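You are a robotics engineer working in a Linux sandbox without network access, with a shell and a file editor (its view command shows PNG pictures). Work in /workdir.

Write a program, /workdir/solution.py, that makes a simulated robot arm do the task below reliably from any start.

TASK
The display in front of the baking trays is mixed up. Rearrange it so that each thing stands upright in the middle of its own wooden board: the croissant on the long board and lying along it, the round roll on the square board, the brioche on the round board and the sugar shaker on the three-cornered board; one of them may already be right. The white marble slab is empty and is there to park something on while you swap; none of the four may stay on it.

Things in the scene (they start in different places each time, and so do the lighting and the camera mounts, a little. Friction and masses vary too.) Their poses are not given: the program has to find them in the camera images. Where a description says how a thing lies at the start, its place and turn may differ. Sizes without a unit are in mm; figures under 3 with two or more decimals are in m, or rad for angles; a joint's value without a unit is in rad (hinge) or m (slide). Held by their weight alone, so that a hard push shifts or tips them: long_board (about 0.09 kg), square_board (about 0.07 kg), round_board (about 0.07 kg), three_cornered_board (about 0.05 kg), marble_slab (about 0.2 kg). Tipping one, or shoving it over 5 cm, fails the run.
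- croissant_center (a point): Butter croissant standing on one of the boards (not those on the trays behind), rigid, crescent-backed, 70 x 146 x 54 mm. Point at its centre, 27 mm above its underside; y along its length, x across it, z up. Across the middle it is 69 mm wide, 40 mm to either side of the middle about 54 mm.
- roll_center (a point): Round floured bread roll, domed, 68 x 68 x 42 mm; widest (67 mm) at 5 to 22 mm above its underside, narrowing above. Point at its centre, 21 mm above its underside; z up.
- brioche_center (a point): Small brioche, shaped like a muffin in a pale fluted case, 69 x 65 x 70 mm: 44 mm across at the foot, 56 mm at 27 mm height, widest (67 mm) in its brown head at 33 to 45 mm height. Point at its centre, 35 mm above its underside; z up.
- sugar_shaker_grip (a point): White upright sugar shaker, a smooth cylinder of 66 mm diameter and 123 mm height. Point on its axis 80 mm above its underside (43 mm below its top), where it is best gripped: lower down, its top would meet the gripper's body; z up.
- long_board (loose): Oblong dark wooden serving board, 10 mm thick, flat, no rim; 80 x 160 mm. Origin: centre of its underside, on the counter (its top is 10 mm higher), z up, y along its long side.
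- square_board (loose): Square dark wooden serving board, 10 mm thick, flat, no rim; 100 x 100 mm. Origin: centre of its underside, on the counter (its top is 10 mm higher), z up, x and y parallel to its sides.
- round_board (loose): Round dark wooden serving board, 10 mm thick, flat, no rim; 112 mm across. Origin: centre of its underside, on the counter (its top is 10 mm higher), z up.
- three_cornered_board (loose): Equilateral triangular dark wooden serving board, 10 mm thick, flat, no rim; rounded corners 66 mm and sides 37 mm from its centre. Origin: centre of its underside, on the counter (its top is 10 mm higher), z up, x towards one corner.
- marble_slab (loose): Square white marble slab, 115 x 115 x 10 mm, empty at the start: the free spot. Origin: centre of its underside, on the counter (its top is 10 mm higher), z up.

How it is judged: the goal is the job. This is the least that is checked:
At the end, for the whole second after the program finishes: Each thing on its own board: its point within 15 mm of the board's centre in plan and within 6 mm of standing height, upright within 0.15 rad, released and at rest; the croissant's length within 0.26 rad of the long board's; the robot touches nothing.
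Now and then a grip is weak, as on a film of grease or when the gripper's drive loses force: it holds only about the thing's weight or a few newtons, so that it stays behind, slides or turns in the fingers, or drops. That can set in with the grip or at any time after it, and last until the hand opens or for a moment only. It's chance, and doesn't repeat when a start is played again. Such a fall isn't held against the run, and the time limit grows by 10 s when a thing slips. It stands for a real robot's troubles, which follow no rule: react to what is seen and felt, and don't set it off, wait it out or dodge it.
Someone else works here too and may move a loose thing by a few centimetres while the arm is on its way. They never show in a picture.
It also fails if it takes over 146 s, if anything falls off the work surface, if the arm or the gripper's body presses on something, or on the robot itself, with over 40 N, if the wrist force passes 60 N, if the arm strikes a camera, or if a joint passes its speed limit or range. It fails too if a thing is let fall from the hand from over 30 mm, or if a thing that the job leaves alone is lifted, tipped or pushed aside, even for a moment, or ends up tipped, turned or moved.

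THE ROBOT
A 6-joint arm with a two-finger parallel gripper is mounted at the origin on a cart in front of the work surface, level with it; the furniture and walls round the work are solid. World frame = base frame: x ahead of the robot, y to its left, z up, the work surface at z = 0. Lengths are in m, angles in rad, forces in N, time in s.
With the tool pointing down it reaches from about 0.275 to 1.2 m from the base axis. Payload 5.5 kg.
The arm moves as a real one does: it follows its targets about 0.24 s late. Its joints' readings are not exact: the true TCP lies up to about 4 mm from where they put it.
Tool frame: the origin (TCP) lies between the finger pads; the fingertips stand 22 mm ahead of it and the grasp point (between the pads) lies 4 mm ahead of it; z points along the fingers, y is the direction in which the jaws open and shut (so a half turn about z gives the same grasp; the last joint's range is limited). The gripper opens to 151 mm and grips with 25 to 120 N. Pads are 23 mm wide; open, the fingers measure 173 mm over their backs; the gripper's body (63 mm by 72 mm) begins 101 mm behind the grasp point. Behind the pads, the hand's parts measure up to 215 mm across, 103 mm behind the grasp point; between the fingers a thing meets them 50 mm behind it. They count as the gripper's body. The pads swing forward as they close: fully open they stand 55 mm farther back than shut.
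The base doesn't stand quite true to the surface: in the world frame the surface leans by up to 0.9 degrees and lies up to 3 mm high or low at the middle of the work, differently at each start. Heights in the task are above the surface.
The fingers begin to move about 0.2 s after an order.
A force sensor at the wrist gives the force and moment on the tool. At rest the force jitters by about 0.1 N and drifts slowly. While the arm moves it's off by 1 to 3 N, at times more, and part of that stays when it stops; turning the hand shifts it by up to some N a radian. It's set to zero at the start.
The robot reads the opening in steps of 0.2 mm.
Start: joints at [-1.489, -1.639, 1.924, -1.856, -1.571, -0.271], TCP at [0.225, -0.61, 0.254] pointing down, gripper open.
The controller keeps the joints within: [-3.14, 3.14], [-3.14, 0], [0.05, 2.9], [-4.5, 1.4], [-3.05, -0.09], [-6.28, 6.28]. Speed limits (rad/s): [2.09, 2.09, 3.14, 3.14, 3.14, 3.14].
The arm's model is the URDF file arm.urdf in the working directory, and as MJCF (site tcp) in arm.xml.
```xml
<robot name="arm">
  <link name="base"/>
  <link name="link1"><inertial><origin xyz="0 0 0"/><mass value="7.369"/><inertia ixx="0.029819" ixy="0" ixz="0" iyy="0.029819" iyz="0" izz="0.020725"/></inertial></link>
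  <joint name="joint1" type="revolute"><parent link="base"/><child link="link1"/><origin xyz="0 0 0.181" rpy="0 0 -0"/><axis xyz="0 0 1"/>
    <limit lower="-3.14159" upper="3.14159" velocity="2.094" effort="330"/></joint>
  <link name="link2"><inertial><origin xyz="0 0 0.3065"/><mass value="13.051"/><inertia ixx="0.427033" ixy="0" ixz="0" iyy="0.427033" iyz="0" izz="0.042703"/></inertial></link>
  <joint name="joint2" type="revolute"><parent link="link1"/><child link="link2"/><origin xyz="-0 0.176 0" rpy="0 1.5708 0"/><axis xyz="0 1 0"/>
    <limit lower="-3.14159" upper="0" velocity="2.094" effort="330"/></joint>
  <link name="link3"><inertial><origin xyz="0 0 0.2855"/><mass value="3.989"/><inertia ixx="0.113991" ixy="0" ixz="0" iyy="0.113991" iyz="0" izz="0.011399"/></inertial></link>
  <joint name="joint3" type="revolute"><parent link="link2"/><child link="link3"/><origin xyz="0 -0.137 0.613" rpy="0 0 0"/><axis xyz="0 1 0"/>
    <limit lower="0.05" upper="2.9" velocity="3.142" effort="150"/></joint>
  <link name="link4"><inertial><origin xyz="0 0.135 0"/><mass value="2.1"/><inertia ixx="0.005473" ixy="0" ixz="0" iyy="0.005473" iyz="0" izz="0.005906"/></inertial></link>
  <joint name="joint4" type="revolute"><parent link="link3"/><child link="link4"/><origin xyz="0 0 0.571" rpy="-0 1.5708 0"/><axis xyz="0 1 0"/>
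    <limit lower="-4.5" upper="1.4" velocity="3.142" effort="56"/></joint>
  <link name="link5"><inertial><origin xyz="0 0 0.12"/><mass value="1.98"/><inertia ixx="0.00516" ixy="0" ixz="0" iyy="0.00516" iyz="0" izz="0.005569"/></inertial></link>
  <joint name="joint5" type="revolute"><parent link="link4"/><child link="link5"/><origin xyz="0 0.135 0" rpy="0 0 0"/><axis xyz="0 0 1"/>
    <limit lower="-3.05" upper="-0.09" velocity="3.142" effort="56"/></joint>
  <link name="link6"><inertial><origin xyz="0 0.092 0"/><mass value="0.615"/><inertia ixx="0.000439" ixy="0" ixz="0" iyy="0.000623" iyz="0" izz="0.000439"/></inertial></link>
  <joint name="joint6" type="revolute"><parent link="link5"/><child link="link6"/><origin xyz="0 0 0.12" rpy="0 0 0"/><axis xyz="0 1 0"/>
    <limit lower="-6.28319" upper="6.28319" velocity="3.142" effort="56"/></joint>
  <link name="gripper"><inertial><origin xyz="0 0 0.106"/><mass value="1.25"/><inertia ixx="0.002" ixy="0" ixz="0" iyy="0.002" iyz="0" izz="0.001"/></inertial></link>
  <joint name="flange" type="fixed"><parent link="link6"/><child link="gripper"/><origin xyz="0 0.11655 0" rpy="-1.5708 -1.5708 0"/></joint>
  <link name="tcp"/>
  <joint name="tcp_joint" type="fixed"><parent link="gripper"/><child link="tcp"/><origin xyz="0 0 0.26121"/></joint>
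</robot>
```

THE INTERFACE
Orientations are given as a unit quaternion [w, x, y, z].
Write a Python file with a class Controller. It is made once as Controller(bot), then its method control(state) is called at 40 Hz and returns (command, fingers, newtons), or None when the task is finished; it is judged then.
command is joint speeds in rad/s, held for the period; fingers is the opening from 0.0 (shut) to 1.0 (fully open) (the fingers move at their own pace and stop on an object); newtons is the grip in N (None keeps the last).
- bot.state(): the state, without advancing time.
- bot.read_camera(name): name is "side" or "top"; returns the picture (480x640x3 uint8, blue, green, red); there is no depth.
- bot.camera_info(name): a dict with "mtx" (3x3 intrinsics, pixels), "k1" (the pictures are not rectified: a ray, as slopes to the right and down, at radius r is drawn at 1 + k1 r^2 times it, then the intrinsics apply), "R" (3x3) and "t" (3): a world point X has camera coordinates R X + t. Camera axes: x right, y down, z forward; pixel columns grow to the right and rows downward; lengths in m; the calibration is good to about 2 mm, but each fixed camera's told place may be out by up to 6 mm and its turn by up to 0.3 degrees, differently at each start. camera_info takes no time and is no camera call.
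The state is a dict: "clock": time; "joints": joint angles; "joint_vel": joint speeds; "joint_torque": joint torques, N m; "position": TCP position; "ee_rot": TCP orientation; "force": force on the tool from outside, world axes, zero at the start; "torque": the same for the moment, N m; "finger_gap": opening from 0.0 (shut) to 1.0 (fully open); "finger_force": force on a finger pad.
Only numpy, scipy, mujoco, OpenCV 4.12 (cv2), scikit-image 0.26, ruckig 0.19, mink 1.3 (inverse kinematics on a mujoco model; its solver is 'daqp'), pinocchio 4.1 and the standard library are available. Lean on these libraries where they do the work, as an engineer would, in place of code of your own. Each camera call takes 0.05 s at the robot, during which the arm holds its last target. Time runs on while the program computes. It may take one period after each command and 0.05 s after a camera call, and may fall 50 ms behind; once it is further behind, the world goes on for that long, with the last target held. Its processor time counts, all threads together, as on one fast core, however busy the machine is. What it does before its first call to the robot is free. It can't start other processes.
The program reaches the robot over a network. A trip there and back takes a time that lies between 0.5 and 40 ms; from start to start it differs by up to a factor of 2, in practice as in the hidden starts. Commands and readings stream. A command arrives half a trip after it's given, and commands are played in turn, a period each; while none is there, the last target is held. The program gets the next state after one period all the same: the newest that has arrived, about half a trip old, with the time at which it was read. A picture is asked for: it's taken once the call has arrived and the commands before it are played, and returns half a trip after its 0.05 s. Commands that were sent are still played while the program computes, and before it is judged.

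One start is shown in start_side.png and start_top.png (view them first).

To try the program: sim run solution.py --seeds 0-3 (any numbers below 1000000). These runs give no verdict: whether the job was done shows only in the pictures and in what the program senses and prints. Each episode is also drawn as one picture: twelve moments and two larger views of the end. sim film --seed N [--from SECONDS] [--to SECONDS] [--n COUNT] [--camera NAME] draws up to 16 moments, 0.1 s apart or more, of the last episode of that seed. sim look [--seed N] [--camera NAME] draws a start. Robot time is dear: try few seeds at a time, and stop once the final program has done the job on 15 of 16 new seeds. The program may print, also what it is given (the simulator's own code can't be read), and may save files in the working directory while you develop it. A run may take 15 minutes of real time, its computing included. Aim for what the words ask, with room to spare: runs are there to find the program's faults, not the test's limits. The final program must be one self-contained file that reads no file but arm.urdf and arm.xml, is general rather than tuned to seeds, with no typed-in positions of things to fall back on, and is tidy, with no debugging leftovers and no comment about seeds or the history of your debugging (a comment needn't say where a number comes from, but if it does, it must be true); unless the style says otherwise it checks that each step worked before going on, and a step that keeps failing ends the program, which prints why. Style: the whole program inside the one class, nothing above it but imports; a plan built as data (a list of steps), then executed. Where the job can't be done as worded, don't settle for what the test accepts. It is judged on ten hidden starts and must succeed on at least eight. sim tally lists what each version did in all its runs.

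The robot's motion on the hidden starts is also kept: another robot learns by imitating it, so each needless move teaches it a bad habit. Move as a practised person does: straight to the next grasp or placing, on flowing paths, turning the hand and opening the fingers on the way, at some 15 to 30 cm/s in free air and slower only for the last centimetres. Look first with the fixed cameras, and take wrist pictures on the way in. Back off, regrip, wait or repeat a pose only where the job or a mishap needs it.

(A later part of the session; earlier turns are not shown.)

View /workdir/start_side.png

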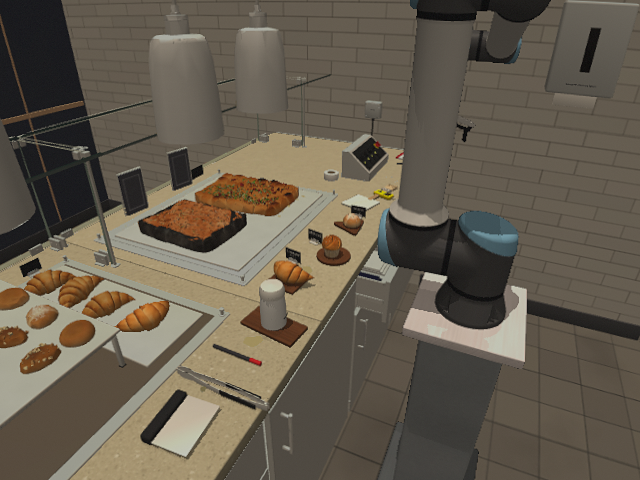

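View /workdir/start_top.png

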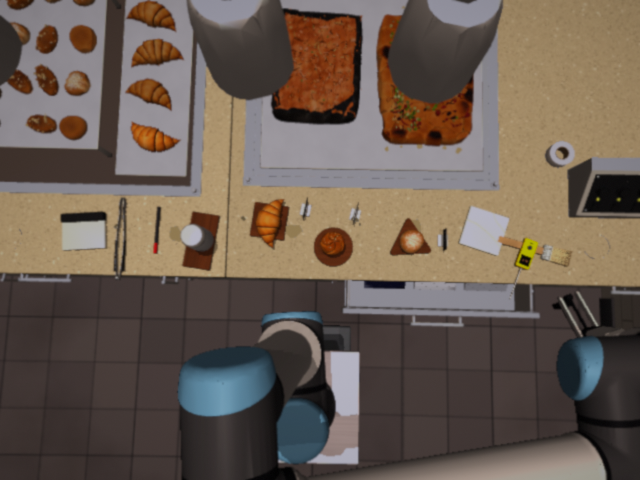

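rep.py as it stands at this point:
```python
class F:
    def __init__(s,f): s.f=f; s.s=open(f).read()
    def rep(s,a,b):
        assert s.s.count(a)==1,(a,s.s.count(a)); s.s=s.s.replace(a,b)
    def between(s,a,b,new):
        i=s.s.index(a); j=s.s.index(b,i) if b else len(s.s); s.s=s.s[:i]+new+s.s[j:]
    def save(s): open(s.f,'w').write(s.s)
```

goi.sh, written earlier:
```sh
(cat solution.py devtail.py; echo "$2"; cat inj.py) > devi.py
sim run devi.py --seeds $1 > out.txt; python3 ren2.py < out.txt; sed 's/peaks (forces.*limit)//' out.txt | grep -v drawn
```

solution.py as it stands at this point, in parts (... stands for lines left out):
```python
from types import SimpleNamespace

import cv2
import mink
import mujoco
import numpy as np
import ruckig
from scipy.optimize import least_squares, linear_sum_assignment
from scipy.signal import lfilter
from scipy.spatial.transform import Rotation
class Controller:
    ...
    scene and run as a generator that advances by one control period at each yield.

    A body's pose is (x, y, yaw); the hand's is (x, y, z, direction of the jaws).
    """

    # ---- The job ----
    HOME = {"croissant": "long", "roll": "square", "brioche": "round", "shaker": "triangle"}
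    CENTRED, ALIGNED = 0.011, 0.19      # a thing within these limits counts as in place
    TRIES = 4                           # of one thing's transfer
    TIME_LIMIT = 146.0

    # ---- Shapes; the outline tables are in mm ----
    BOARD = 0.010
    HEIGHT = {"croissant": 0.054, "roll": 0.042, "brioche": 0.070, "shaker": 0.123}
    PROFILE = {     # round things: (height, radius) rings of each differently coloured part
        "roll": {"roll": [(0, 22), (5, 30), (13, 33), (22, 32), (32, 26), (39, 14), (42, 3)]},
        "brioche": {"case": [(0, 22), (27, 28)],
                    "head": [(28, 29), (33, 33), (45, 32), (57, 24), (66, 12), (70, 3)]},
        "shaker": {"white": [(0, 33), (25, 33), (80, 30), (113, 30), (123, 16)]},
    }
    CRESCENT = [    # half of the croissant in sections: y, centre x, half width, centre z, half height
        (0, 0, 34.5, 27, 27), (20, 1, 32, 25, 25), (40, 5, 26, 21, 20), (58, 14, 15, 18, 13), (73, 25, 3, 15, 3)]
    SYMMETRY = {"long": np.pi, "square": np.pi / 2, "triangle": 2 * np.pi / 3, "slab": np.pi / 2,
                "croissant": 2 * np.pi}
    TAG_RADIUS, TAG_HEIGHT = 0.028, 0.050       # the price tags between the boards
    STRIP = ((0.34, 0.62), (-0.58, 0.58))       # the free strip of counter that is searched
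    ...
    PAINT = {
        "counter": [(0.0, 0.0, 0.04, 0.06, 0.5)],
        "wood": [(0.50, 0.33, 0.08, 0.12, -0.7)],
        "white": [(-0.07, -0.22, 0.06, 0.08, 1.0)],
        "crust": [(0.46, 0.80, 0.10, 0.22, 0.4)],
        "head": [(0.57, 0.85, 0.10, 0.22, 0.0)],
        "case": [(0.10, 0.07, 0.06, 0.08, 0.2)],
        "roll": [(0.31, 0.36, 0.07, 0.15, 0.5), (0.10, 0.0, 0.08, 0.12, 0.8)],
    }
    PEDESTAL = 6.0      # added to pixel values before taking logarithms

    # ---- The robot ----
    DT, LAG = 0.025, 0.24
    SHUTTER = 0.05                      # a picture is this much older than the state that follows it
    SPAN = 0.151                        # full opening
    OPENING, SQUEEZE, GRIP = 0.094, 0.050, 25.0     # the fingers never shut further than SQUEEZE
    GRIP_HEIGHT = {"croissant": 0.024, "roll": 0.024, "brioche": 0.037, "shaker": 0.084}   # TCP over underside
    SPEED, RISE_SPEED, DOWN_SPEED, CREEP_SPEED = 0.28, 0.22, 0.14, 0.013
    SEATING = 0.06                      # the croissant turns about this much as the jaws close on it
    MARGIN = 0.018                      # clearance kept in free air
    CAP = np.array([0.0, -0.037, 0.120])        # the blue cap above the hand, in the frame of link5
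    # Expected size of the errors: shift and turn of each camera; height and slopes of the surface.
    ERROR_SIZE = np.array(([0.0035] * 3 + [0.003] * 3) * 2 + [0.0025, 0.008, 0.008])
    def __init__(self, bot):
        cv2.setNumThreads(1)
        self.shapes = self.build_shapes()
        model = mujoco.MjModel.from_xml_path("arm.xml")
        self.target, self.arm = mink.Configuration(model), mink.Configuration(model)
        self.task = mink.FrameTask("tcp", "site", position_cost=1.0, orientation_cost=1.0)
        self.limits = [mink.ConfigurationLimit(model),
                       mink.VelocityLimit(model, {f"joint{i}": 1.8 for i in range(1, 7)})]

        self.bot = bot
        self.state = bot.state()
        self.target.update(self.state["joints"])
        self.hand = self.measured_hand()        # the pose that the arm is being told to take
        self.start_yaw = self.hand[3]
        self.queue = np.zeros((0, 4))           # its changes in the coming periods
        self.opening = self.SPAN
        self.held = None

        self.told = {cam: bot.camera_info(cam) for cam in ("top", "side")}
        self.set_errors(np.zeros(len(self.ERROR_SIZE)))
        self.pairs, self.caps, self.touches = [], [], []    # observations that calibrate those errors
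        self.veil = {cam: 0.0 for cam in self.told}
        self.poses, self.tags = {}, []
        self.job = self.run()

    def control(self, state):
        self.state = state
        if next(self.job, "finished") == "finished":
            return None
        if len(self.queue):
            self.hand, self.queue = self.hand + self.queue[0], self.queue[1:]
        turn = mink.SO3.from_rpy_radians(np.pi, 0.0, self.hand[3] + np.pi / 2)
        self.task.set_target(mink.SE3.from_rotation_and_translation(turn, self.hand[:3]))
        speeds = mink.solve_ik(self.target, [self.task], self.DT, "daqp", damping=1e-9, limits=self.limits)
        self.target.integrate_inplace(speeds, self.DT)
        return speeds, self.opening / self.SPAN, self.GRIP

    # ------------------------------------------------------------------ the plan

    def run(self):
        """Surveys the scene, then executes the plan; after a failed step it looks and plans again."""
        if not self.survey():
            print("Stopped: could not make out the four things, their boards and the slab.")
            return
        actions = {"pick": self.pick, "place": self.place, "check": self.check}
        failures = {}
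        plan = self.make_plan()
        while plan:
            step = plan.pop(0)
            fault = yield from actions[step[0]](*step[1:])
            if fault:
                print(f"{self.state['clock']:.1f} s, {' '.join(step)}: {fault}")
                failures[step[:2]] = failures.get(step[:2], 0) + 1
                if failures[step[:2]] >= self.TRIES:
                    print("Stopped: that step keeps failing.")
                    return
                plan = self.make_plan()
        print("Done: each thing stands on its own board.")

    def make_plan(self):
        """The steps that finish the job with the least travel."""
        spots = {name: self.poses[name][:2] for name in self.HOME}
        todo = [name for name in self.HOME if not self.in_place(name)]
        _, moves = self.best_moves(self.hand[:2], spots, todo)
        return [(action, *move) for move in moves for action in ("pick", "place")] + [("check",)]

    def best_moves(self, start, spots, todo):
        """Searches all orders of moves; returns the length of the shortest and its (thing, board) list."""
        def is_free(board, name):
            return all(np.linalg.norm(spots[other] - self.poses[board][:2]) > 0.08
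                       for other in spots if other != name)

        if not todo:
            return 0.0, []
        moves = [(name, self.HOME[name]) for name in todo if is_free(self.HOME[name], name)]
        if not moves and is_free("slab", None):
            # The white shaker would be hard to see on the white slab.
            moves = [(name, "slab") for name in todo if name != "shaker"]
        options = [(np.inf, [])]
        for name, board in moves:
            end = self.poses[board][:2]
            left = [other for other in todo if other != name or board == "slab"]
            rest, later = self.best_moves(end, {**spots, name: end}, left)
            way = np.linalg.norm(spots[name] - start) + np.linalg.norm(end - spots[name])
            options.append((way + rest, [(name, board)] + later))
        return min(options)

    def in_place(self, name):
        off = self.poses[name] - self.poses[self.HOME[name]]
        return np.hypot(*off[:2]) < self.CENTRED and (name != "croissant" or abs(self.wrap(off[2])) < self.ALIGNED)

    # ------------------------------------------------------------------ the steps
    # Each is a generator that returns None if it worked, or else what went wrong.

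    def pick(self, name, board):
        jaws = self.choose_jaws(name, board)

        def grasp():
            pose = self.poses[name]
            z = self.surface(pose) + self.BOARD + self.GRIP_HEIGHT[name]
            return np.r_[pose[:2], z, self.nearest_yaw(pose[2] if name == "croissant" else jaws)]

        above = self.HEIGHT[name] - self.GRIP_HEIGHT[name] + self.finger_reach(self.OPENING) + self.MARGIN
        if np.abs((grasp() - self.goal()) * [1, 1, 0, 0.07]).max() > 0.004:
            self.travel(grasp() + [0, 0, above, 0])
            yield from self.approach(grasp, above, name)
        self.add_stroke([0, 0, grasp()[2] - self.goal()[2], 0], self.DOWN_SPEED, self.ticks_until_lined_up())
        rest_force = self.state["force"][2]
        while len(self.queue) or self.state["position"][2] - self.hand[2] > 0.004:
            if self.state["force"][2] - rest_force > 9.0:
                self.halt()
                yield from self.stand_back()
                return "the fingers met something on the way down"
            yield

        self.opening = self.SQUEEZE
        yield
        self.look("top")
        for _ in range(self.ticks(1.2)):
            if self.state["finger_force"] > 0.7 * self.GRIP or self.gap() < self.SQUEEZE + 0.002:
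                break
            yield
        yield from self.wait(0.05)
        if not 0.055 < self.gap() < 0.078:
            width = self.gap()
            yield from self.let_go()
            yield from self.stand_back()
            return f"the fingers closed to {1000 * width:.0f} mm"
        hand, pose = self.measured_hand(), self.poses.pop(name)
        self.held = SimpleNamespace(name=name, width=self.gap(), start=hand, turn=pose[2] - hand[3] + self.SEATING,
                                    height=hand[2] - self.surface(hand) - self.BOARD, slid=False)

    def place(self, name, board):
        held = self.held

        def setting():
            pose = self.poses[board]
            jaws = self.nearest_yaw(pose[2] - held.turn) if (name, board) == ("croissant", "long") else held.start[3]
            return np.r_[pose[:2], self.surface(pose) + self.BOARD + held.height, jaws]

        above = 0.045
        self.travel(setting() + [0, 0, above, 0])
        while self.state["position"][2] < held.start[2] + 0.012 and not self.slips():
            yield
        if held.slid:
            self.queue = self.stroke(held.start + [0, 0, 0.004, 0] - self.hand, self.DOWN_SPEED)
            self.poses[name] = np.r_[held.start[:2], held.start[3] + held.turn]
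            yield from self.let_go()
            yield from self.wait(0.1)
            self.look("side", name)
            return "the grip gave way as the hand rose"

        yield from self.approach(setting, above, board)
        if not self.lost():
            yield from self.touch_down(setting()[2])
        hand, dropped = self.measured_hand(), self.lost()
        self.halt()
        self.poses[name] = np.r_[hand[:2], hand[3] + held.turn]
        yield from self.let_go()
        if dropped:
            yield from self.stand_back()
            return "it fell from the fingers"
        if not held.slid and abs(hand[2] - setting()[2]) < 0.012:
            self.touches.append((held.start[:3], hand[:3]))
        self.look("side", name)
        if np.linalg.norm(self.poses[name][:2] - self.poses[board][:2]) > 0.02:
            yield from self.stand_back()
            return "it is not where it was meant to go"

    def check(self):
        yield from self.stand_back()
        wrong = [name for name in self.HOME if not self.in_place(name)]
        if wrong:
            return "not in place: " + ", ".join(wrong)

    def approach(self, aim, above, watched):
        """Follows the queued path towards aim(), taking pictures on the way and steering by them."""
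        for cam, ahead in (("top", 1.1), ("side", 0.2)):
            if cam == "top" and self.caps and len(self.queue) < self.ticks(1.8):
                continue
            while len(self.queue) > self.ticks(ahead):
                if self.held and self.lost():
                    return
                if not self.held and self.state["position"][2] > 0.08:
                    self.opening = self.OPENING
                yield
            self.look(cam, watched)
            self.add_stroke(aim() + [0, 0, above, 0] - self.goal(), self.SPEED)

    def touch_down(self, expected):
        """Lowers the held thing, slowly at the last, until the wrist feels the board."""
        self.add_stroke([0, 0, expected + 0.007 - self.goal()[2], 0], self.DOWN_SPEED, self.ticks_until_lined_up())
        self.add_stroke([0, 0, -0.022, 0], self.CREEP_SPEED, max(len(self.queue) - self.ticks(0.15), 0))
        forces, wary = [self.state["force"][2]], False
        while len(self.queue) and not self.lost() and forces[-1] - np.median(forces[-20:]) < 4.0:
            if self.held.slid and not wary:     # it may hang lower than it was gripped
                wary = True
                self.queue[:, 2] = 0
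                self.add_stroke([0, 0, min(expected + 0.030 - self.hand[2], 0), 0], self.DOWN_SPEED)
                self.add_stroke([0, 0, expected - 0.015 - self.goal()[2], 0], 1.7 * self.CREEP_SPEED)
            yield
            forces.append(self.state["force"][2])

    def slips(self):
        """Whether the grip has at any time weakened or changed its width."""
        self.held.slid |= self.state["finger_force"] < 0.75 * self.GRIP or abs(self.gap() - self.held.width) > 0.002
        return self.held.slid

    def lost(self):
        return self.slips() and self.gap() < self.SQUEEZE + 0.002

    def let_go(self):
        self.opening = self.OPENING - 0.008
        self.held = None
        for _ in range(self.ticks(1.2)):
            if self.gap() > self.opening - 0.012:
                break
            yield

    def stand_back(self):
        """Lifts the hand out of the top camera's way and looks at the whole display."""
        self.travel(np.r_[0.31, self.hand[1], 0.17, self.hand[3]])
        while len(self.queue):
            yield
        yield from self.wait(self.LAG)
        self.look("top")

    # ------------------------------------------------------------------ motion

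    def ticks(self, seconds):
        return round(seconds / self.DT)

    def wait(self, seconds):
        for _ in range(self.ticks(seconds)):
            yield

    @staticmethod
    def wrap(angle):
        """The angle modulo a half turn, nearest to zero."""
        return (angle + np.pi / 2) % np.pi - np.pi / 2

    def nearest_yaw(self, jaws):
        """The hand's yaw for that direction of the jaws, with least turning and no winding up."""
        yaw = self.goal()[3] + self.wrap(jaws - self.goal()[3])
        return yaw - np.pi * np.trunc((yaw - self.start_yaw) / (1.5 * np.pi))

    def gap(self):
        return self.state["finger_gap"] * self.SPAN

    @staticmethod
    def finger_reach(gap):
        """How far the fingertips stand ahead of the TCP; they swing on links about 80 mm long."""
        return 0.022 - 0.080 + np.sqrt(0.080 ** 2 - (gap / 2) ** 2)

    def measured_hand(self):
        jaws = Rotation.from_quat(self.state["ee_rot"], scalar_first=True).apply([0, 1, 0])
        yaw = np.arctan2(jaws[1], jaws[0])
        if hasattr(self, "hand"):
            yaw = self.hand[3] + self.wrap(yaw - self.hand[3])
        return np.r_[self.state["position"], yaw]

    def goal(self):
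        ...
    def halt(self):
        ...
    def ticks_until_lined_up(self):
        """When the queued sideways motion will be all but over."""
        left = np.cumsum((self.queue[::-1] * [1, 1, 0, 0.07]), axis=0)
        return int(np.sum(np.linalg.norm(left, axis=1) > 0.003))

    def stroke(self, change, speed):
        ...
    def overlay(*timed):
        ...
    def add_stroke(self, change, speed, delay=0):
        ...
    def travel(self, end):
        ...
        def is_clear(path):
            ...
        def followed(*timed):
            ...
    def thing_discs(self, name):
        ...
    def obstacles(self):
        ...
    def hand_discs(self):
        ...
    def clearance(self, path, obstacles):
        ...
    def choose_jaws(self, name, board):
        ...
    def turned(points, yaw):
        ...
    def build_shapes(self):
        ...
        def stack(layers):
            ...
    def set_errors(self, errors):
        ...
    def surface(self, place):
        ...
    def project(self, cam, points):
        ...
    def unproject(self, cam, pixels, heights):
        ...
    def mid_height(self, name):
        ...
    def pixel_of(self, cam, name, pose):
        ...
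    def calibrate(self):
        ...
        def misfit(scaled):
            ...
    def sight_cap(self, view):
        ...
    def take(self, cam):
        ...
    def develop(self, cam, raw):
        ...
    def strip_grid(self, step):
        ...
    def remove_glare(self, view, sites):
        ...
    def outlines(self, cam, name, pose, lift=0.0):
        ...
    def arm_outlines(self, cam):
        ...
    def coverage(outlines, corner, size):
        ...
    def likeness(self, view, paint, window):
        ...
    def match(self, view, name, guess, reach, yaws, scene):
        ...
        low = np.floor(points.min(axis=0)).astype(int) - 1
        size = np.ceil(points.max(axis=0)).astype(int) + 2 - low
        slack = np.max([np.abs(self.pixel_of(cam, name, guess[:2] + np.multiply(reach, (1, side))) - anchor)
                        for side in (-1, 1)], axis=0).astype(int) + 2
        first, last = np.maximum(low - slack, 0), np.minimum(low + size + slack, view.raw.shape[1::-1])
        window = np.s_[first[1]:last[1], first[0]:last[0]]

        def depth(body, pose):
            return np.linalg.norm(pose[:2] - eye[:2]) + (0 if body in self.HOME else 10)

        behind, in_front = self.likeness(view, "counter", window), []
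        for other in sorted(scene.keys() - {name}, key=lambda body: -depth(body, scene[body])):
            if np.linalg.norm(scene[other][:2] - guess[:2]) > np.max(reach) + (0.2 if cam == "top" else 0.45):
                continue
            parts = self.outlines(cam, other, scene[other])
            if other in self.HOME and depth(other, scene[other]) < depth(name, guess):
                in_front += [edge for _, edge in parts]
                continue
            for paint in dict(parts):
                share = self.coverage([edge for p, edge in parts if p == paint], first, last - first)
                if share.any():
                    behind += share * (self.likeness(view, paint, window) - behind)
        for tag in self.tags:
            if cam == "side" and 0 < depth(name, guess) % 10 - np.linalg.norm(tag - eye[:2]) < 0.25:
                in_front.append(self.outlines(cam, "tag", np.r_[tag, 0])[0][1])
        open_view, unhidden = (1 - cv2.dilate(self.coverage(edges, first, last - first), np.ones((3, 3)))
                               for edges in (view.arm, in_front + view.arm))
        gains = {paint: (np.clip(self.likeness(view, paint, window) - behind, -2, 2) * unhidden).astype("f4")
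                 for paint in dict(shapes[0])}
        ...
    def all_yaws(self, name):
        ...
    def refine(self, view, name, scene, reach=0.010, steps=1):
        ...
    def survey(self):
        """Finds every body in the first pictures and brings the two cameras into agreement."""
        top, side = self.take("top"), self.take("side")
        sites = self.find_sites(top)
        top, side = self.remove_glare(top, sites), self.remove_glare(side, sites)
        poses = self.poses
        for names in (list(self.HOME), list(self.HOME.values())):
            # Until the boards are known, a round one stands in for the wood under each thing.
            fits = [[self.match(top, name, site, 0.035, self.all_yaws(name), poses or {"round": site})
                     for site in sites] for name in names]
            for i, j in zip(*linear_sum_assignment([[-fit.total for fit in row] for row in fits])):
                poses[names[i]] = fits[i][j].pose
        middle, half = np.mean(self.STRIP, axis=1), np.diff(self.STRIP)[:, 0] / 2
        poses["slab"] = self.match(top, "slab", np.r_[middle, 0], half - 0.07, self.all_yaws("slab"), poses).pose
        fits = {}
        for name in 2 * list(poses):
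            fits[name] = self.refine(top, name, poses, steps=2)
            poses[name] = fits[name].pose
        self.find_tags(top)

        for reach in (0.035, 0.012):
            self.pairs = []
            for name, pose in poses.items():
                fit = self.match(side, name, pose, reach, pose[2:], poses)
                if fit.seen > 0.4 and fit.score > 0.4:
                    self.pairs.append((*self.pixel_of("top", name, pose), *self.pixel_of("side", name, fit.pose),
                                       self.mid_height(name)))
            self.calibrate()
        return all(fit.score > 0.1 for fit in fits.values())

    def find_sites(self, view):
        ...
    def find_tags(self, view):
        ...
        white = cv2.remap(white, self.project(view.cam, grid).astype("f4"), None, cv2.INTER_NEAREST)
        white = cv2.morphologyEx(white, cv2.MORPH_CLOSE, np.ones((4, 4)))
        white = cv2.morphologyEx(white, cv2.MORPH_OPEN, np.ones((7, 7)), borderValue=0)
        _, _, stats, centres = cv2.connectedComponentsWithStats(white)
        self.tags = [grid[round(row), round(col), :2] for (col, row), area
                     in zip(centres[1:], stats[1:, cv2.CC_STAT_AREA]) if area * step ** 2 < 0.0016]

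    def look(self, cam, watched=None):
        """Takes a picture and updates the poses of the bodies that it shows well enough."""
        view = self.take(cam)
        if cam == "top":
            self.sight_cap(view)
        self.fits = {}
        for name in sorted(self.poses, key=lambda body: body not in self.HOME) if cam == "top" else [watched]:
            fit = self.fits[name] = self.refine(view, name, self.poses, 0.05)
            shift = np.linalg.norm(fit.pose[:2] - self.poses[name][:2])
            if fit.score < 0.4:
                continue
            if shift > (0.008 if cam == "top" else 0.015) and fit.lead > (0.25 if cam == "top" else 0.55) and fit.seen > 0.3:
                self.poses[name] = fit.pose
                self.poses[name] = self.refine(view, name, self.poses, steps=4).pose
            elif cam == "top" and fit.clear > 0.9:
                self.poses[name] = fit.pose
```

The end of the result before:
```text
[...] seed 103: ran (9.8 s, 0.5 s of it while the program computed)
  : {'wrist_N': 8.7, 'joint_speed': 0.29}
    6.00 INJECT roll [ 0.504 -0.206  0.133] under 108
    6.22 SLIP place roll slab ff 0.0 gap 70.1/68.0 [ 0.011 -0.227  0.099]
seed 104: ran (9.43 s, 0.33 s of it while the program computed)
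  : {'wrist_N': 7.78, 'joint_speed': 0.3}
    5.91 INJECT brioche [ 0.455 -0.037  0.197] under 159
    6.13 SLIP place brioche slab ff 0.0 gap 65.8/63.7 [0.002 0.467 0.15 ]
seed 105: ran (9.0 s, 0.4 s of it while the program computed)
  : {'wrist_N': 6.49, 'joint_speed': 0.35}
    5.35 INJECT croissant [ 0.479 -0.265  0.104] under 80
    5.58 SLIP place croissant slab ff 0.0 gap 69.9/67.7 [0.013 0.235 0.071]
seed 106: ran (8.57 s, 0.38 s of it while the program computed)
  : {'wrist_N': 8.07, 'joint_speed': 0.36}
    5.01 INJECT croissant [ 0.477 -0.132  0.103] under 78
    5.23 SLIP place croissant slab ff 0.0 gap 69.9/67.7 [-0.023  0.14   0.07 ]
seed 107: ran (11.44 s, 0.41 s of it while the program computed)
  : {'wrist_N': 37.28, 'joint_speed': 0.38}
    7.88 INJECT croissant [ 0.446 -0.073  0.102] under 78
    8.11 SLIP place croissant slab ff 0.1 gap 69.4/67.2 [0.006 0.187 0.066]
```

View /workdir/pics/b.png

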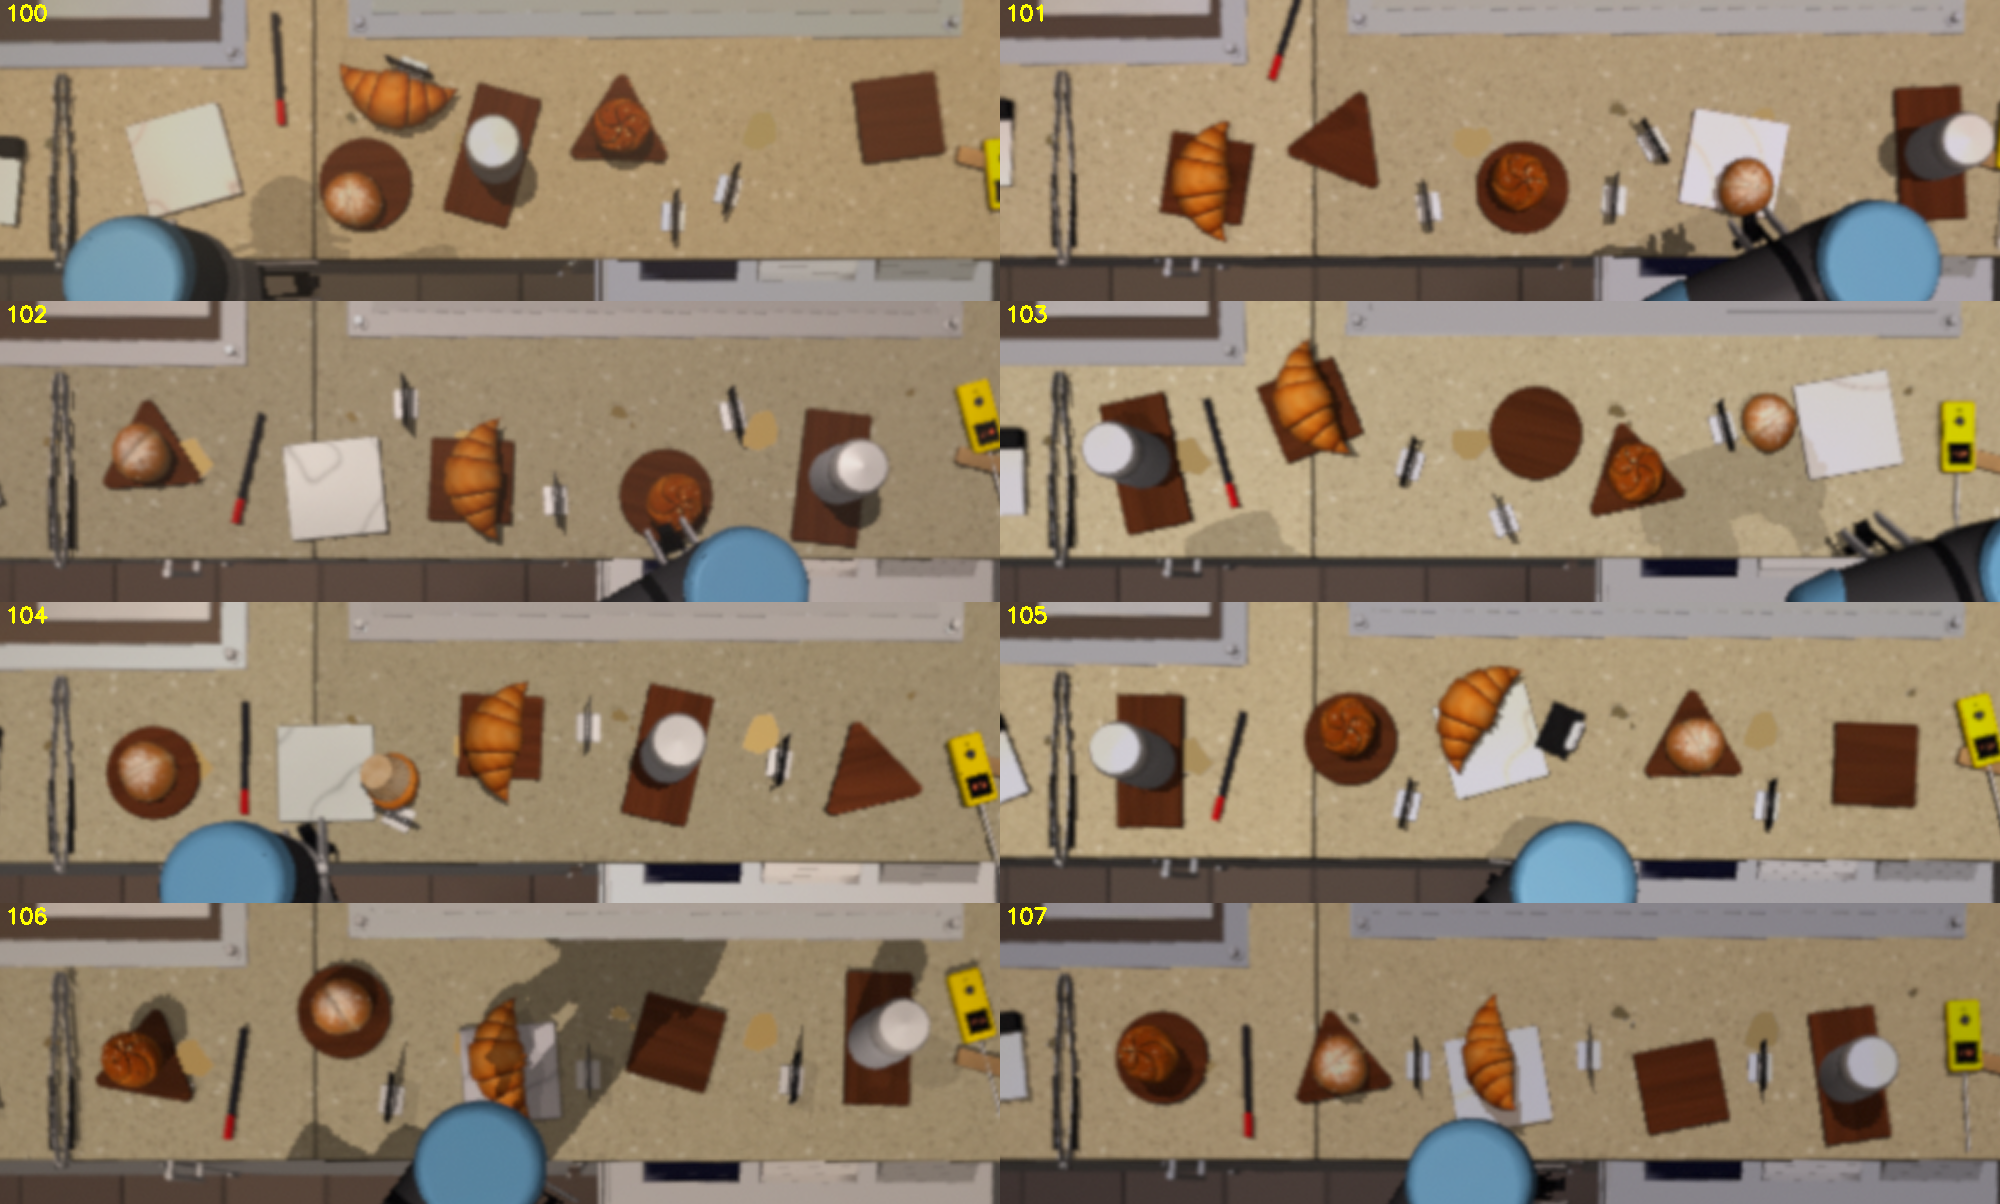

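```bash
cd /workdir; python3 - <<'E'
from rep import F
f=F('solution.py')
f.between("    CENTRED, ALIGNED","    # ---- Shapes",'''    CENTRED, ALIGNED = 0.011, 0.19      # a thing that was moved counts as in place within these limits
    RIGHT_ALREADY = 0.016               # one that starts this near its board's centre is left alone
    TRIES = 4                           # of any one step

''')
f.between("    DT, LAG =","    GRIP_HEIGHT",'''    DT, LAG = 0.025, 0.24
    SHUTTER = 0.05                      # a picture is this much older than the state that follows it
    SPAN, OPENING, SQUEEZE = 0.151, 0.092, 0.050    # finger gaps: full, round a thing, ordered for a grip
    GRIP, FIRM_GRIP = 25.0, 50.0
''')
f.rep('''        self.hand = self.measured_hand()        # the pose that the arm is being told to take
        self.start_yaw = self.hand[3]
''','''        self.start_yaw = self.jaw_direction()
        self.hand = np.r_[self.state["position"], self.start_yaw]   # the pose the arm is told to take
''')
f.rep("        self.queue = np.zeros((0, 4))           # its","        self.queue = np.zeros((0, 4))                               # its")
f.rep("        self.poses, self.tags = {}, []\n","        self.poses, self.tags = {}, []\n        self.left_alone = {}        # things that start out right, with their offsets from their boards\n        self.fallen = set()         # things that may lie on the bare counter, lower than on a board\n")
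f.rep("self.opening / self.SPAN, self.GRIP\n","self.opening / self.SPAN, self.FIRM_GRIP if self.held and self.held.slid else self.GRIP\n")
f.between("    def run(self)","    def make_plan",'''    def run(self):
        """Surveys the scene, then executes the plan; after a failed step it plans again."""
        if not self.survey():
            print("Stopped: could not make out the four things, their boards and the slab.")
            return
        self.left_alone = {name: self.offset(name) for name in self.HOME
                           if self.in_place(name, self.RIGHT_ALREADY)}
        actions = {"pick": self.pick, "place": self.place, "check": self.check}
        failures = Counter()
        plan = self.make_plan()
        while plan:
            step = plan.pop(0)
            fault = yield from actions[step[0]](*step[1:])
            if not fault:
                continue
            print(f"{self.state['clock']:.1f} s, {' '.join(step)}: {fault}.")
            failures[step] += 1
            missing = self.HOME.keys() - self.poses.keys()
            if missing:
                print(f"Stopped: cannot find the {' or the '.join(missing)} standing upright on the counter.")
                return
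            if failures[step] >= self.TRIES:
                print("Stopped: that step keeps failing.")
                return
            plan = self.make_plan()
        print("Done: each thing stands on its own board.")

''')
f.rep("from types import","from collections import Counter\nfrom types import")
f.rep('''        todo = [name for name in self.HOME if not self.in_place(name)]
        _, moves = self.best_moves(self.hand[:2], spots, todo)''','''        _, moves = self.best_moves(self.hand[:2], spots, self.misplaced())''')
f.between("    def best_moves","    # ------------------------------------------------------------------ the steps",'''    def best_moves(self, start, spots, todo):
        """Searches all orders of moves; returns the cost of the best and its (thing, board) list."""
        def is_open(name, board):
            gaps = {other: np.linalg.norm(spot - self.poses[board][:2]) for other, spot in spots.items()}
            return gaps.pop(name) > 0 and min(gaps.values()) > 0.10

        if not todo:
            return 0.0, []
        moves = ([(name, self.HOME[name]) for name in todo if is_open(name, self.HOME[name])]
                 or [(name, "slab") for name in todo if is_open(name, "slab")])
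        options = [(np.inf, [])]
        for name, board in moves:
            end = self.poses[board][:2]
            left = [other for other in todo if other != name or board == "slab"]
            cost, later = self.best_moves(end, {**spots, name: end}, left)
            cost += np.linalg.norm(spots[name] - start) + np.linalg.norm(end - spots[name])
            if (name, board) == ("shaker", "slab"):     # white on white is hard to see
                cost += 2.0
            options.append((cost, [(name, board)] + later))
        return min(options)

    def offset(self, name):
        return (self.poses[name] - self.poses[self.HOME[name]])[:2]

    def in_place(self, name, tolerance):
        turn = self.wrap(self.poses[name][2] - self.poses[self.HOME[name]][2]) if name == "croissant" else 0.0
        return np.linalg.norm(self.offset(name)) < tolerance and abs(turn) < self.ALIGNED

    def misplaced(self):
        untouched = [name for name, offset in self.left_alone.items()
                     if np.linalg.norm(self.offset(name) - offset) < 0.006]
        return [name for name in self.HOME if name not in untouched and not self.in_place(name, self.CENTRED)]

''')
f.between("    def pick(self","    # ------------------------------------------------------------------ motion",'''    def pick(self, name, board):
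        """Goes to the thing and grips it."""
        jaws = self.choose_jaws(name, board)

        def grasp():
            pose = self.poses[name]
            z = self.surface(pose) + self.BOARD + self.GRIP_HEIGHT[name]
            return np.r_[pose[:2], z, self.nearest_yaw(pose[2] if name == "croissant" else jaws)]

        self.opening = self.OPENING
        if self.sideways(grasp() - self.goal()) > 0.006:
            above = self.HEIGHT[name] - self.GRIP_HEIGHT[name] + self.finger_reach(self.OPENING) + self.MARGIN
            self.travel(grasp() + [0, 0, above, 0])
            yield from self.approach(grasp, name)
        self.add_stroke([0, 0, grasp()[2] - self.goal()[2], 0], self.DOWN_SPEED, self.ticks_until_lined_up())
        rest_force = self.state["force"][2]
        while len(self.queue) or self.state["position"][2] - self.hand[2] > 0.004:
            if self.state["force"][2] - rest_force > 8.0:
                self.halt()
                yield from self.stand_back()
                return "the fingers met something on the way down"
            yield

        self.opening = self.SQUEEZE
        yield
        self.look_from_top()        # while the fingers get going
        for _ in range(self.ticks(1.2)):
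            if self.state["finger_force"] > 0.8 * self.GRIP or self.gap() < self.SQUEEZE + 0.002:
                break
            yield
        yield from self.wait(0.05)
        hand, width = self.measured_hand(), self.gap()
        if not 0.056 < width < 0.078:
            yield from self.let_go()
            yield from self.stand_back()
            return f"the fingers closed to {1000 * width:.0f} mm"
        self.held = SimpleNamespace(name=name, width=width, start=hand, slid=False,
                                    turn=self.poses.pop(name)[2] - hand[3] + self.SEATING,
                                    height=hand[2] - self.surface(hand) - self.BOARD)

    def place(self, name, board):
        """Carries the held thing to the board, sets it down by feel and lets go."""
        held = self.held

        def setting():
            pose = self.poses[board]
            jaws = self.nearest_yaw(pose[2] - held.turn) if name == "croissant" and board == "long" else held.start[3]
            return np.r_[pose[:2], self.surface(pose) + self.BOARD + held.height, jaws]

        self.travel(setting() + [0, 0, 0.045, 0])
        while len(self.queue) and self.state["position"][2] < held.start[2] + 0.008:
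            if self.slips():
                self.queue = self.stroke(held.start + [0, 0, 0.008, 0] - self.hand, self.DOWN_SPEED)
                yield from self.let_go(held.start)
                self.look_from_side(name)
                return "the grip gave way as the hand rose"
            yield

        touched = (yield from self.approach(setting, board)) and (yield from self.touch_down(setting()[2]))
        hand, dropped = self.measured_hand(), self.lost()
        self.halt()
        yield from self.let_go(hand)
        if dropped:
            self.fallen.add(name)
            yield from self.stand_back(search=name)
            return "it fell from the fingers"
        if touched and not held.slid and name not in self.fallen:
            self.touches.append((held.start[:3], hand[:3]))
        self.fallen.discard(name)
        if not self.look_from_side(name) or np.linalg.norm(self.poses[name][:2] - self.poses[board][:2]) > 0.02:
            yield from self.stand_back()
            return "it is not where it was meant to go"

    def check(self):
        """Looks at the finished display."""
        yield from self.stand_back()
        wrong = self.HOME.keys() - self.poses.keys() or self.misplaced()
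        if wrong:
            return "not in place: " + ", ".join(wrong)

    def approach(self, aim, watched):
        """Follows the queued path, steering towards aim() by pictures taken on the way.

        Returns as the path nears its end, so that the descent can follow on; False if the load fell.
        """
        looks = [(0.2, lambda: self.look_from_side(watched))]
        if not self.caps or len(self.queue) > self.ticks(1.8):
            looks.insert(0, (1.1, self.look_from_top))
        raised = False
        for time_left, look in looks:
            while len(self.queue) > self.ticks(time_left):
                if self.held and self.lost():
                    return False
                if self.held and self.held.slid and not raised:     # it may hang lower than planned
                    self.add_stroke([0, 0, 0.012, 0], self.DOWN_SPEED)
                    raised = True
                yield
            look()
            self.add_stroke((aim() - self.goal()) * [1, 1, 0, 1], self.SPEED)
        return True

    def touch_down(self, expected):
        """Lowers the held thing, slowly at the last; returns whether the wrist felt the board."""
        self.add_stroke([0, 0, expected + 0.007 - self.goal()[2], 0], self.DOWN_SPEED, self.ticks_until_lined_up())
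        self.add_stroke([0, 0, -0.022, 0], self.CREEP_SPEED, max(len(self.queue) - self.ticks(0.15), 0))
        forces, wary = [self.state["force"][2]], False
        while len(self.queue) and not self.lost():
            if forces[-1] - np.median(forces[-20:]) > 4.0:
                return True
            if not wary and (self.held.slid or self.held.name in self.fallen):      # it may touch early
                wary, delay = True, self.ticks_until_lined_up()
                self.queue[:, 2] = 0
                self.add_stroke([0, 0, min(expected + 0.035 - self.hand[2], 0), 0], self.DOWN_SPEED, delay)
                self.add_stroke([0, 0, expected - 0.015 - self.goal()[2], 0], 1.6 * self.CREEP_SPEED, delay)
            yield
            forces.append(self.state["force"][2])
        return False

    def slips(self):
        """Whether the grip has at any time weakened or changed its width."""
        self.held.slid |= self.state["finger_force"] < 0.75 * self.GRIP or abs(self.gap() - self.held.width) > 0.002
        return self.held.slid

    def lost(self):
        return self.slips() and self.gap() < self.SQUEEZE + 0.003

    def let_go(self, hand=None):
        """Opens the fingers; a held thing is taken to be left where it is with the hand at `hand`."""
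        if self.held:
            self.poses[self.held.name] = np.r_[hand[:2], hand[3] + self.held.turn]
        self.opening, self.held = self.OPENING, None
        for _ in range(self.ticks(1.2)):
            if self.gap() > self.OPENING - 0.015:
                break
            yield

    def stand_back(self, search=None):
        """Draws the hand out of the top camera's way, looks, and searches for things that have gone."""
        self.travel(np.r_[0.31, self.hand[1], max(self.hand[2], 0.17), self.hand[3]])
        while len(self.queue):
            yield
        yield from self.wait(self.LAG)
        view, fits = self.look_from_top()
        for name in self.HOME:
            if name == search or (fits[name].clear > 0.7 and fits[name].score < self.FAIR_MATCH):
                self.search(view, name)

''')
f.between("    def measured_hand","    def goal",'''    def jaw_direction(self):
        jaws = Rotation.from_quat(self.state["ee_rot"], scalar_first=True).apply([0, 1, 0])
        return np.arctan2(jaws[1], jaws[0])

    def measured_hand(self):
        return np.r_[self.state["position"], self.hand[3] + self.wrap(self.jaw_direction() - self.hand[3])]

    @staticmethod
    def sideways(change):
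        """About how far a change of the hand's pose takes the fingers sideways."""
        return np.linalg.norm(change * [1, 1, 0, 0.07], axis=-1)

''')
f.rep('''        left = np.cumsum((self.queue[::-1] * [1, 1, 0, 0.07]), axis=0)
        return int(np.sum(np.linalg.norm(left, axis=1) > 0.003))''','''        return int(np.sum(self.sideways(np.cumsum(self.queue[::-1], axis=0)) > 0.003))''')
f.rep("    PEDESTAL =","    FAIR_MATCH = 0.4    # least evidence per visible pixel for a body to count as seen\n    PEDESTAL =")
f.rep("PEDESTAL = 6.0      #","PEDESTAL = 6.0      #")
f.rep("fit.seen > 0.4 and fit.score > 0.4","fit.seen > 0.4 and fit.score > self.FAIR_MATCH")
f.rep('''        def depth(body, pose):
            return np.linalg.norm(pose[:2] - eye[:2]) + (0 if body in self.HOME else 10)
''','''        def distance(pose):
            return np.linalg.norm(pose[:2] - eye[:2])
''')
f.rep("key=lambda body: -depth(body, scene[body]))","key=lambda body: (body in self.HOME, -distance(scene[body])))")
f.rep("if other in self.HOME and depth(other, scene[other]) < depth(name, guess):","if other in self.HOME and (name not in self.HOME or distance(scene[other]) < distance(guess)):")
f.rep("0 < depth(name, guess) % 10 - np.linalg.norm(tag - eye[:2]) < 0.25","0 < distance(guess) - distance(tag) < 0.25")
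f.between("    def look(self",None,'''    def track(self, view, name, least_shift, least_lead):
        """Matches a body near its last pose, and follows it if it has clearly been moved."""
        fit = self.refine(view, name, self.poses, 0.05)
        shift = np.linalg.norm(fit.pose[:2] - self.poses[name][:2])
        if shift > least_shift and fit.lead > least_lead and fit.seen > 0.3 and fit.score > self.FAIR_MATCH:
            self.poses[name] = fit.pose
            fit = self.refine(view, name, self.poses, steps=4)
            self.poses[name] = fit.pose
        return fit

    def look_from_top(self):
        """Updates the calibration and every body that the arm leaves in sight; returns picture and matches."""
        view, fits = self.take("top"), {}
        self.sight_cap(view)
        for name in sorted(self.poses, key=lambda body: body not in self.HOME):
            fit = fits[name] = self.track(view, name, 0.008, 0.25)
            if fit.clear > 0.9 and fit.score > self.FAIR_MATCH:
                self.poses[name] = fit.pose
        return view, fits

    def look_from_side(self, name):
        """Checks one body from under the hand; returns False if it should be in sight but is not.

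        This view is the coarser one, so it overrules the top camera only on strong evidence.
        """
        fit = self.track(self.take("side"), name, 0.014, 0.55)
        return fit.seen < 0.5 or fit.score > 0

    def search(self, view, name):
        """Looks for a thing far round its last place; forgets it if it is not found standing."""
        last = self.poses.pop(name)
        middle = np.mean(self.STRIP[0])
        fits = [self.match(view, name, np.array([middle, y, 0]), (0.11, 0.05), self.all_yaws(name), self.poses)
                for y in np.clip(last[1] + np.arange(-0.27, 0.28, 0.09), *self.STRIP[1])]
        best = max(fits, key=lambda fit: fit.total)
        best = self.refine(view, name, {**self.poses, name: best.pose}, steps=2)
        if best.score > 2 * self.FAIR_MATCH and best.seen > 0.3:
            self.poses[name] = best.pose
            self.fallen.add(name)
''')
f.save()
f=F('devtail.py')
f.between("    def look(s","    def pick",'''    def lk(s, fn, *a):
        old={k:p.copy() for k,p in s.poses.items()}; t=time.process_time(); r=fn(*a); cam=s.P[-1]['cam']
        s.P[-1].update(cpu=time.process_time()-t,after={k:p.copy() for k,p in s.poses.items()},errors2=s.errors.copy(),fits=r[1] if cam=='top' else r)
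        for n in old:
            if n in s.poses and np.hypot(*(s.poses[n]-old[n])[:2])>.011: print('%.1f %s MOVED %s'%(s.state['clock'],cam,n),((s.poses[n]-old[n])*[1e3,1e3,57.3]).round(0),'hand dist %.0f'%(1e3*np.hypot(*(s.state['position'][:2]-old[n][:2]))))
        return r
    def look_from_top(s): return s.lk(super().look_from_top)
    def look_from_side(s,n): return s.lk(super().look_from_side,n)
    def search(s,v,n):
        super().search(v,n); print('search',n,s.poses.get(n),n in s.poses and s.refine(v,n,s.poses).score)
''')
f.save()
E
bash goi.sh 100-107 "NDROP=1;ONLY=None;STOP=0"
```

```text
seed 100: ran (50.57 s, 0.78 s of it while the program computed)
  : {'wrist_N': 46.08, 'joint_speed': 0.53}
  printed:
    6.49 INJECT croissant [0.491 0.045 0.182] under 158
    6.72 SLIP place croissant slab ff 0.0 gap 69.9/67.7 [-0.036  0.578  0.148]
    8.8 top MOVED roll [-20.  20.   0.] hand dist 151
    search croissant [0.53373364 0.13253349 6.0626892 ] 1.265903986908063
    8.8 s, place croissant slab: it fell from the fingers.
    35.1 s, pick croissant long: the fingers met something on the way down.
    42.0 top MOVED croissant [-15.   0.  -4.] hand dist 75
    Done: each thing stands on its own board.
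    ID 71817827 end {'croissant': [-10, -2], 'roll': [1, 3], 'brioche': [-1, -1], 'shaker': [-2, 1]} yaw -0.02
seed 101: ran (36.77 s, 0.6 s of it while the program computed)
  : {'wrist_N': 23.11, 'joint_speed': 0.34}
  printed:
    7.45 INJECT roll [ 0.469 -0.202  0.127] under 102
    7.67 SLIP place roll slab ff 0.0 gap 65.8/63.7 [-0.023 -0.443  0.069]
    9.7 top MOVED roll [-16.  17.   0.] hand dist 152
    search roll [ 0.44780609 -0.25804767  0.        ] 1.7381953612972347
    9.7 s, place roll slab: it fell from the fingers.
    Done: each thing stands on its own board.
    ID 59936634 end {'croissant': [0, 4], 'roll': [2, -9], 'brioche': [4, 2], 'shaker': [-4, -6]} yaw -0.06
seed 102: ran (32.32 s, 0.45 s of it while the program computed)
  : {'wrist_N': 20.82, 'joint_speed': 0.34}
  printed:
    5.78 INJECT croissant [0.44  0.143 0.104] under 80
    6.00 SLIP place croissant slab ff 0.0 gap 69.9/67.7 [-0.008  0.151  0.06 ]
    8.8 top MOVED croissant [-17.  -6.  -6.] hand dist 231
    10.68 SLIP place roll square ff 14.3 gap 63.7/62.9 [-0.017 -0.231  0.077]
    Done: each thing stands on its own board.
    ID 3707846 end {'croissant': [3, 3], 'roll': [0, -3], 'brioche': [11, 5], 'shaker': [-3, -8]} yaw -0.07
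seed 103: ran (41.55 s, 0.51 s of it while the program computed)
  : {'wrist_N': 18.33, 'joint_speed': 0.31}
  printed:
    5.79 INJECT roll [ 0.504 -0.206  0.133] under 108
    6.02 SLIP place roll slab ff 0.0 gap 70.1/68.0 [ 0.01  -0.227  0.099]
    8.2 top MOVED roll [ 0. 21.  0.] hand dist 205
    search roll [ 0.5101179  -0.33168998  0.        ] 1.1510568549832412
    8.2 s, place roll slab: it fell from the fingers.
    Done: each thing stands on its own board.
    ID 41673726 end {'croissant': [2, -2], 'roll': [1, -6], 'brioche': [1, -2], 'shaker': [-4, 5]} yaw -0.07
seed 104: ran (9.37 s, 0.26 s of it while the program computed)
  : {'wrist_N': 8.23, 'joint_speed': 0.3}
  printed:
    5.84 INJECT brioche [ 0.455 -0.037  0.197] under 159
    6.07 SLIP place brioche slab ff 0.0 gap 65.8/63.7 [0.002 0.466 0.149]
    search brioche None False
    8.1 s, place brioche slab: it fell from the fingers.
    Stopped: cannot find the brioche standing upright on the counter.
    ID 23170352 end {'croissant': [18, 209], 'roll': [-42, 415], 'shaker': [26, 240]} yaw 0.07
seed 105: ran (42.7 s, 0.88 s of it while the program computed)
  : {'wrist_N': 16.72, 'joint_speed': 0.41}
  printed:
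    5.40 INJECT croissant [ 0.48  -0.257  0.104] under 80
    5.62 SLIP place croissant slab ff 0.0 gap 69.9/67.7 [0.012 0.232 0.071]
    7.8 top MOVED croissant [10. 19. 23.] hand dist 185
    search croissant [ 0.4974982  -0.11726494  2.18265793] 1.0109634412404822
    7.8 s, place croissant slab: it fell from the fingers.
    19.31 SLIP place shaker triangle ff 26.7 gap 59.4/61.7 [ 0.    -0.008  0.035]
    search shaker [0.45443647 0.60599681 0.        ] 1.9981538092848745
    21.2 s, place shaker triangle: it fell from the fingers.
    22.6 side MOVED shaker [-37.  61.   0.] hand dist 44
    26.6 top MOVED shaker [ 37. -59.   0.] hand dist 106
    26.6 s, pick shaker triangle: the fingers closed to 50 mm.
    27.5 side MOVED shaker [-38.  61.   0.] hand dist 44
    31.5 top MOVED shaker [ 37. -59.   0.] hand dist 105
    31.5 s, pick shaker triangle: the fingers closed to 50 mm.
    32.4 side MOVED shaker [-36.  60.   0.] hand dist 44
    36.4 top MOVED shaker [ 36. -60.   0.] hand dist 106
    36.4 s, pick shaker triangle: the fingers closed to 50 mm.
    37.3 side MOVED shaker [-36.  60.   0.] hand dist 44
    41.3 top MOVED shaker [ 36. -59.   0.] hand dist 106
    41.3 s, pick shaker triangle: the fingers closed to 50 mm.
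    Stopped: that step keeps failing.
    ID 871175 end {'croissant': [31, -537], 'roll': [1, 4], 'brioche': [9, -2], 'shaker': [-34, 841]} yaw 0.54
seed 106: ran (42.78 s, 0.78 s of it while the program computed)
  : {'wrist_N': 23.34, 'joint_speed': 0.36}
  printed:
    4.93 INJECT croissant [ 0.477 -0.132  0.103] under 78
    5.16 SLIP place croissant slab ff 0.0 gap 69.9/67.7 [-0.023  0.14   0.07 ]
    7.2 top MOVED croissant [ 9. 26. 23.] hand dist 146
    search croissant [4.60772736e-01 3.03791517e-03 4.87452620e+00] 1.6552409212882506
    7.2 s, place croissant slab: it fell from the fingers.
    Done: each thing stands on its own board.
    ID 72723433 end {'croissant': [-2, 2], 'roll': [0, 2], 'brioche': [0, 0], 'shaker': [-1, -9]} yaw -0.00
seed 107: ran (29.73 s, 0.65 s of it while the program computed)
  : {'wrist_N': 38.83, 'joint_speed': 0.57}
  printed:
    5.25 INJECT croissant [ 0.446 -0.073  0.102] under 78
    5.47 SLIP place croissant slab ff 0.0 gap 69.9/67.7 [0.006 0.187 0.066]
    8.2 top MOVED croissant [ -2. -16. -15.] hand dist 187
    Done: each thing stands on its own board.
    ID 27500927 end {'croissant': [1, 3], 'roll': [-5, 3], 'brioche': [-1, 2], 'shaker': [-2, -6]} yaw -0.07
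8 run
```

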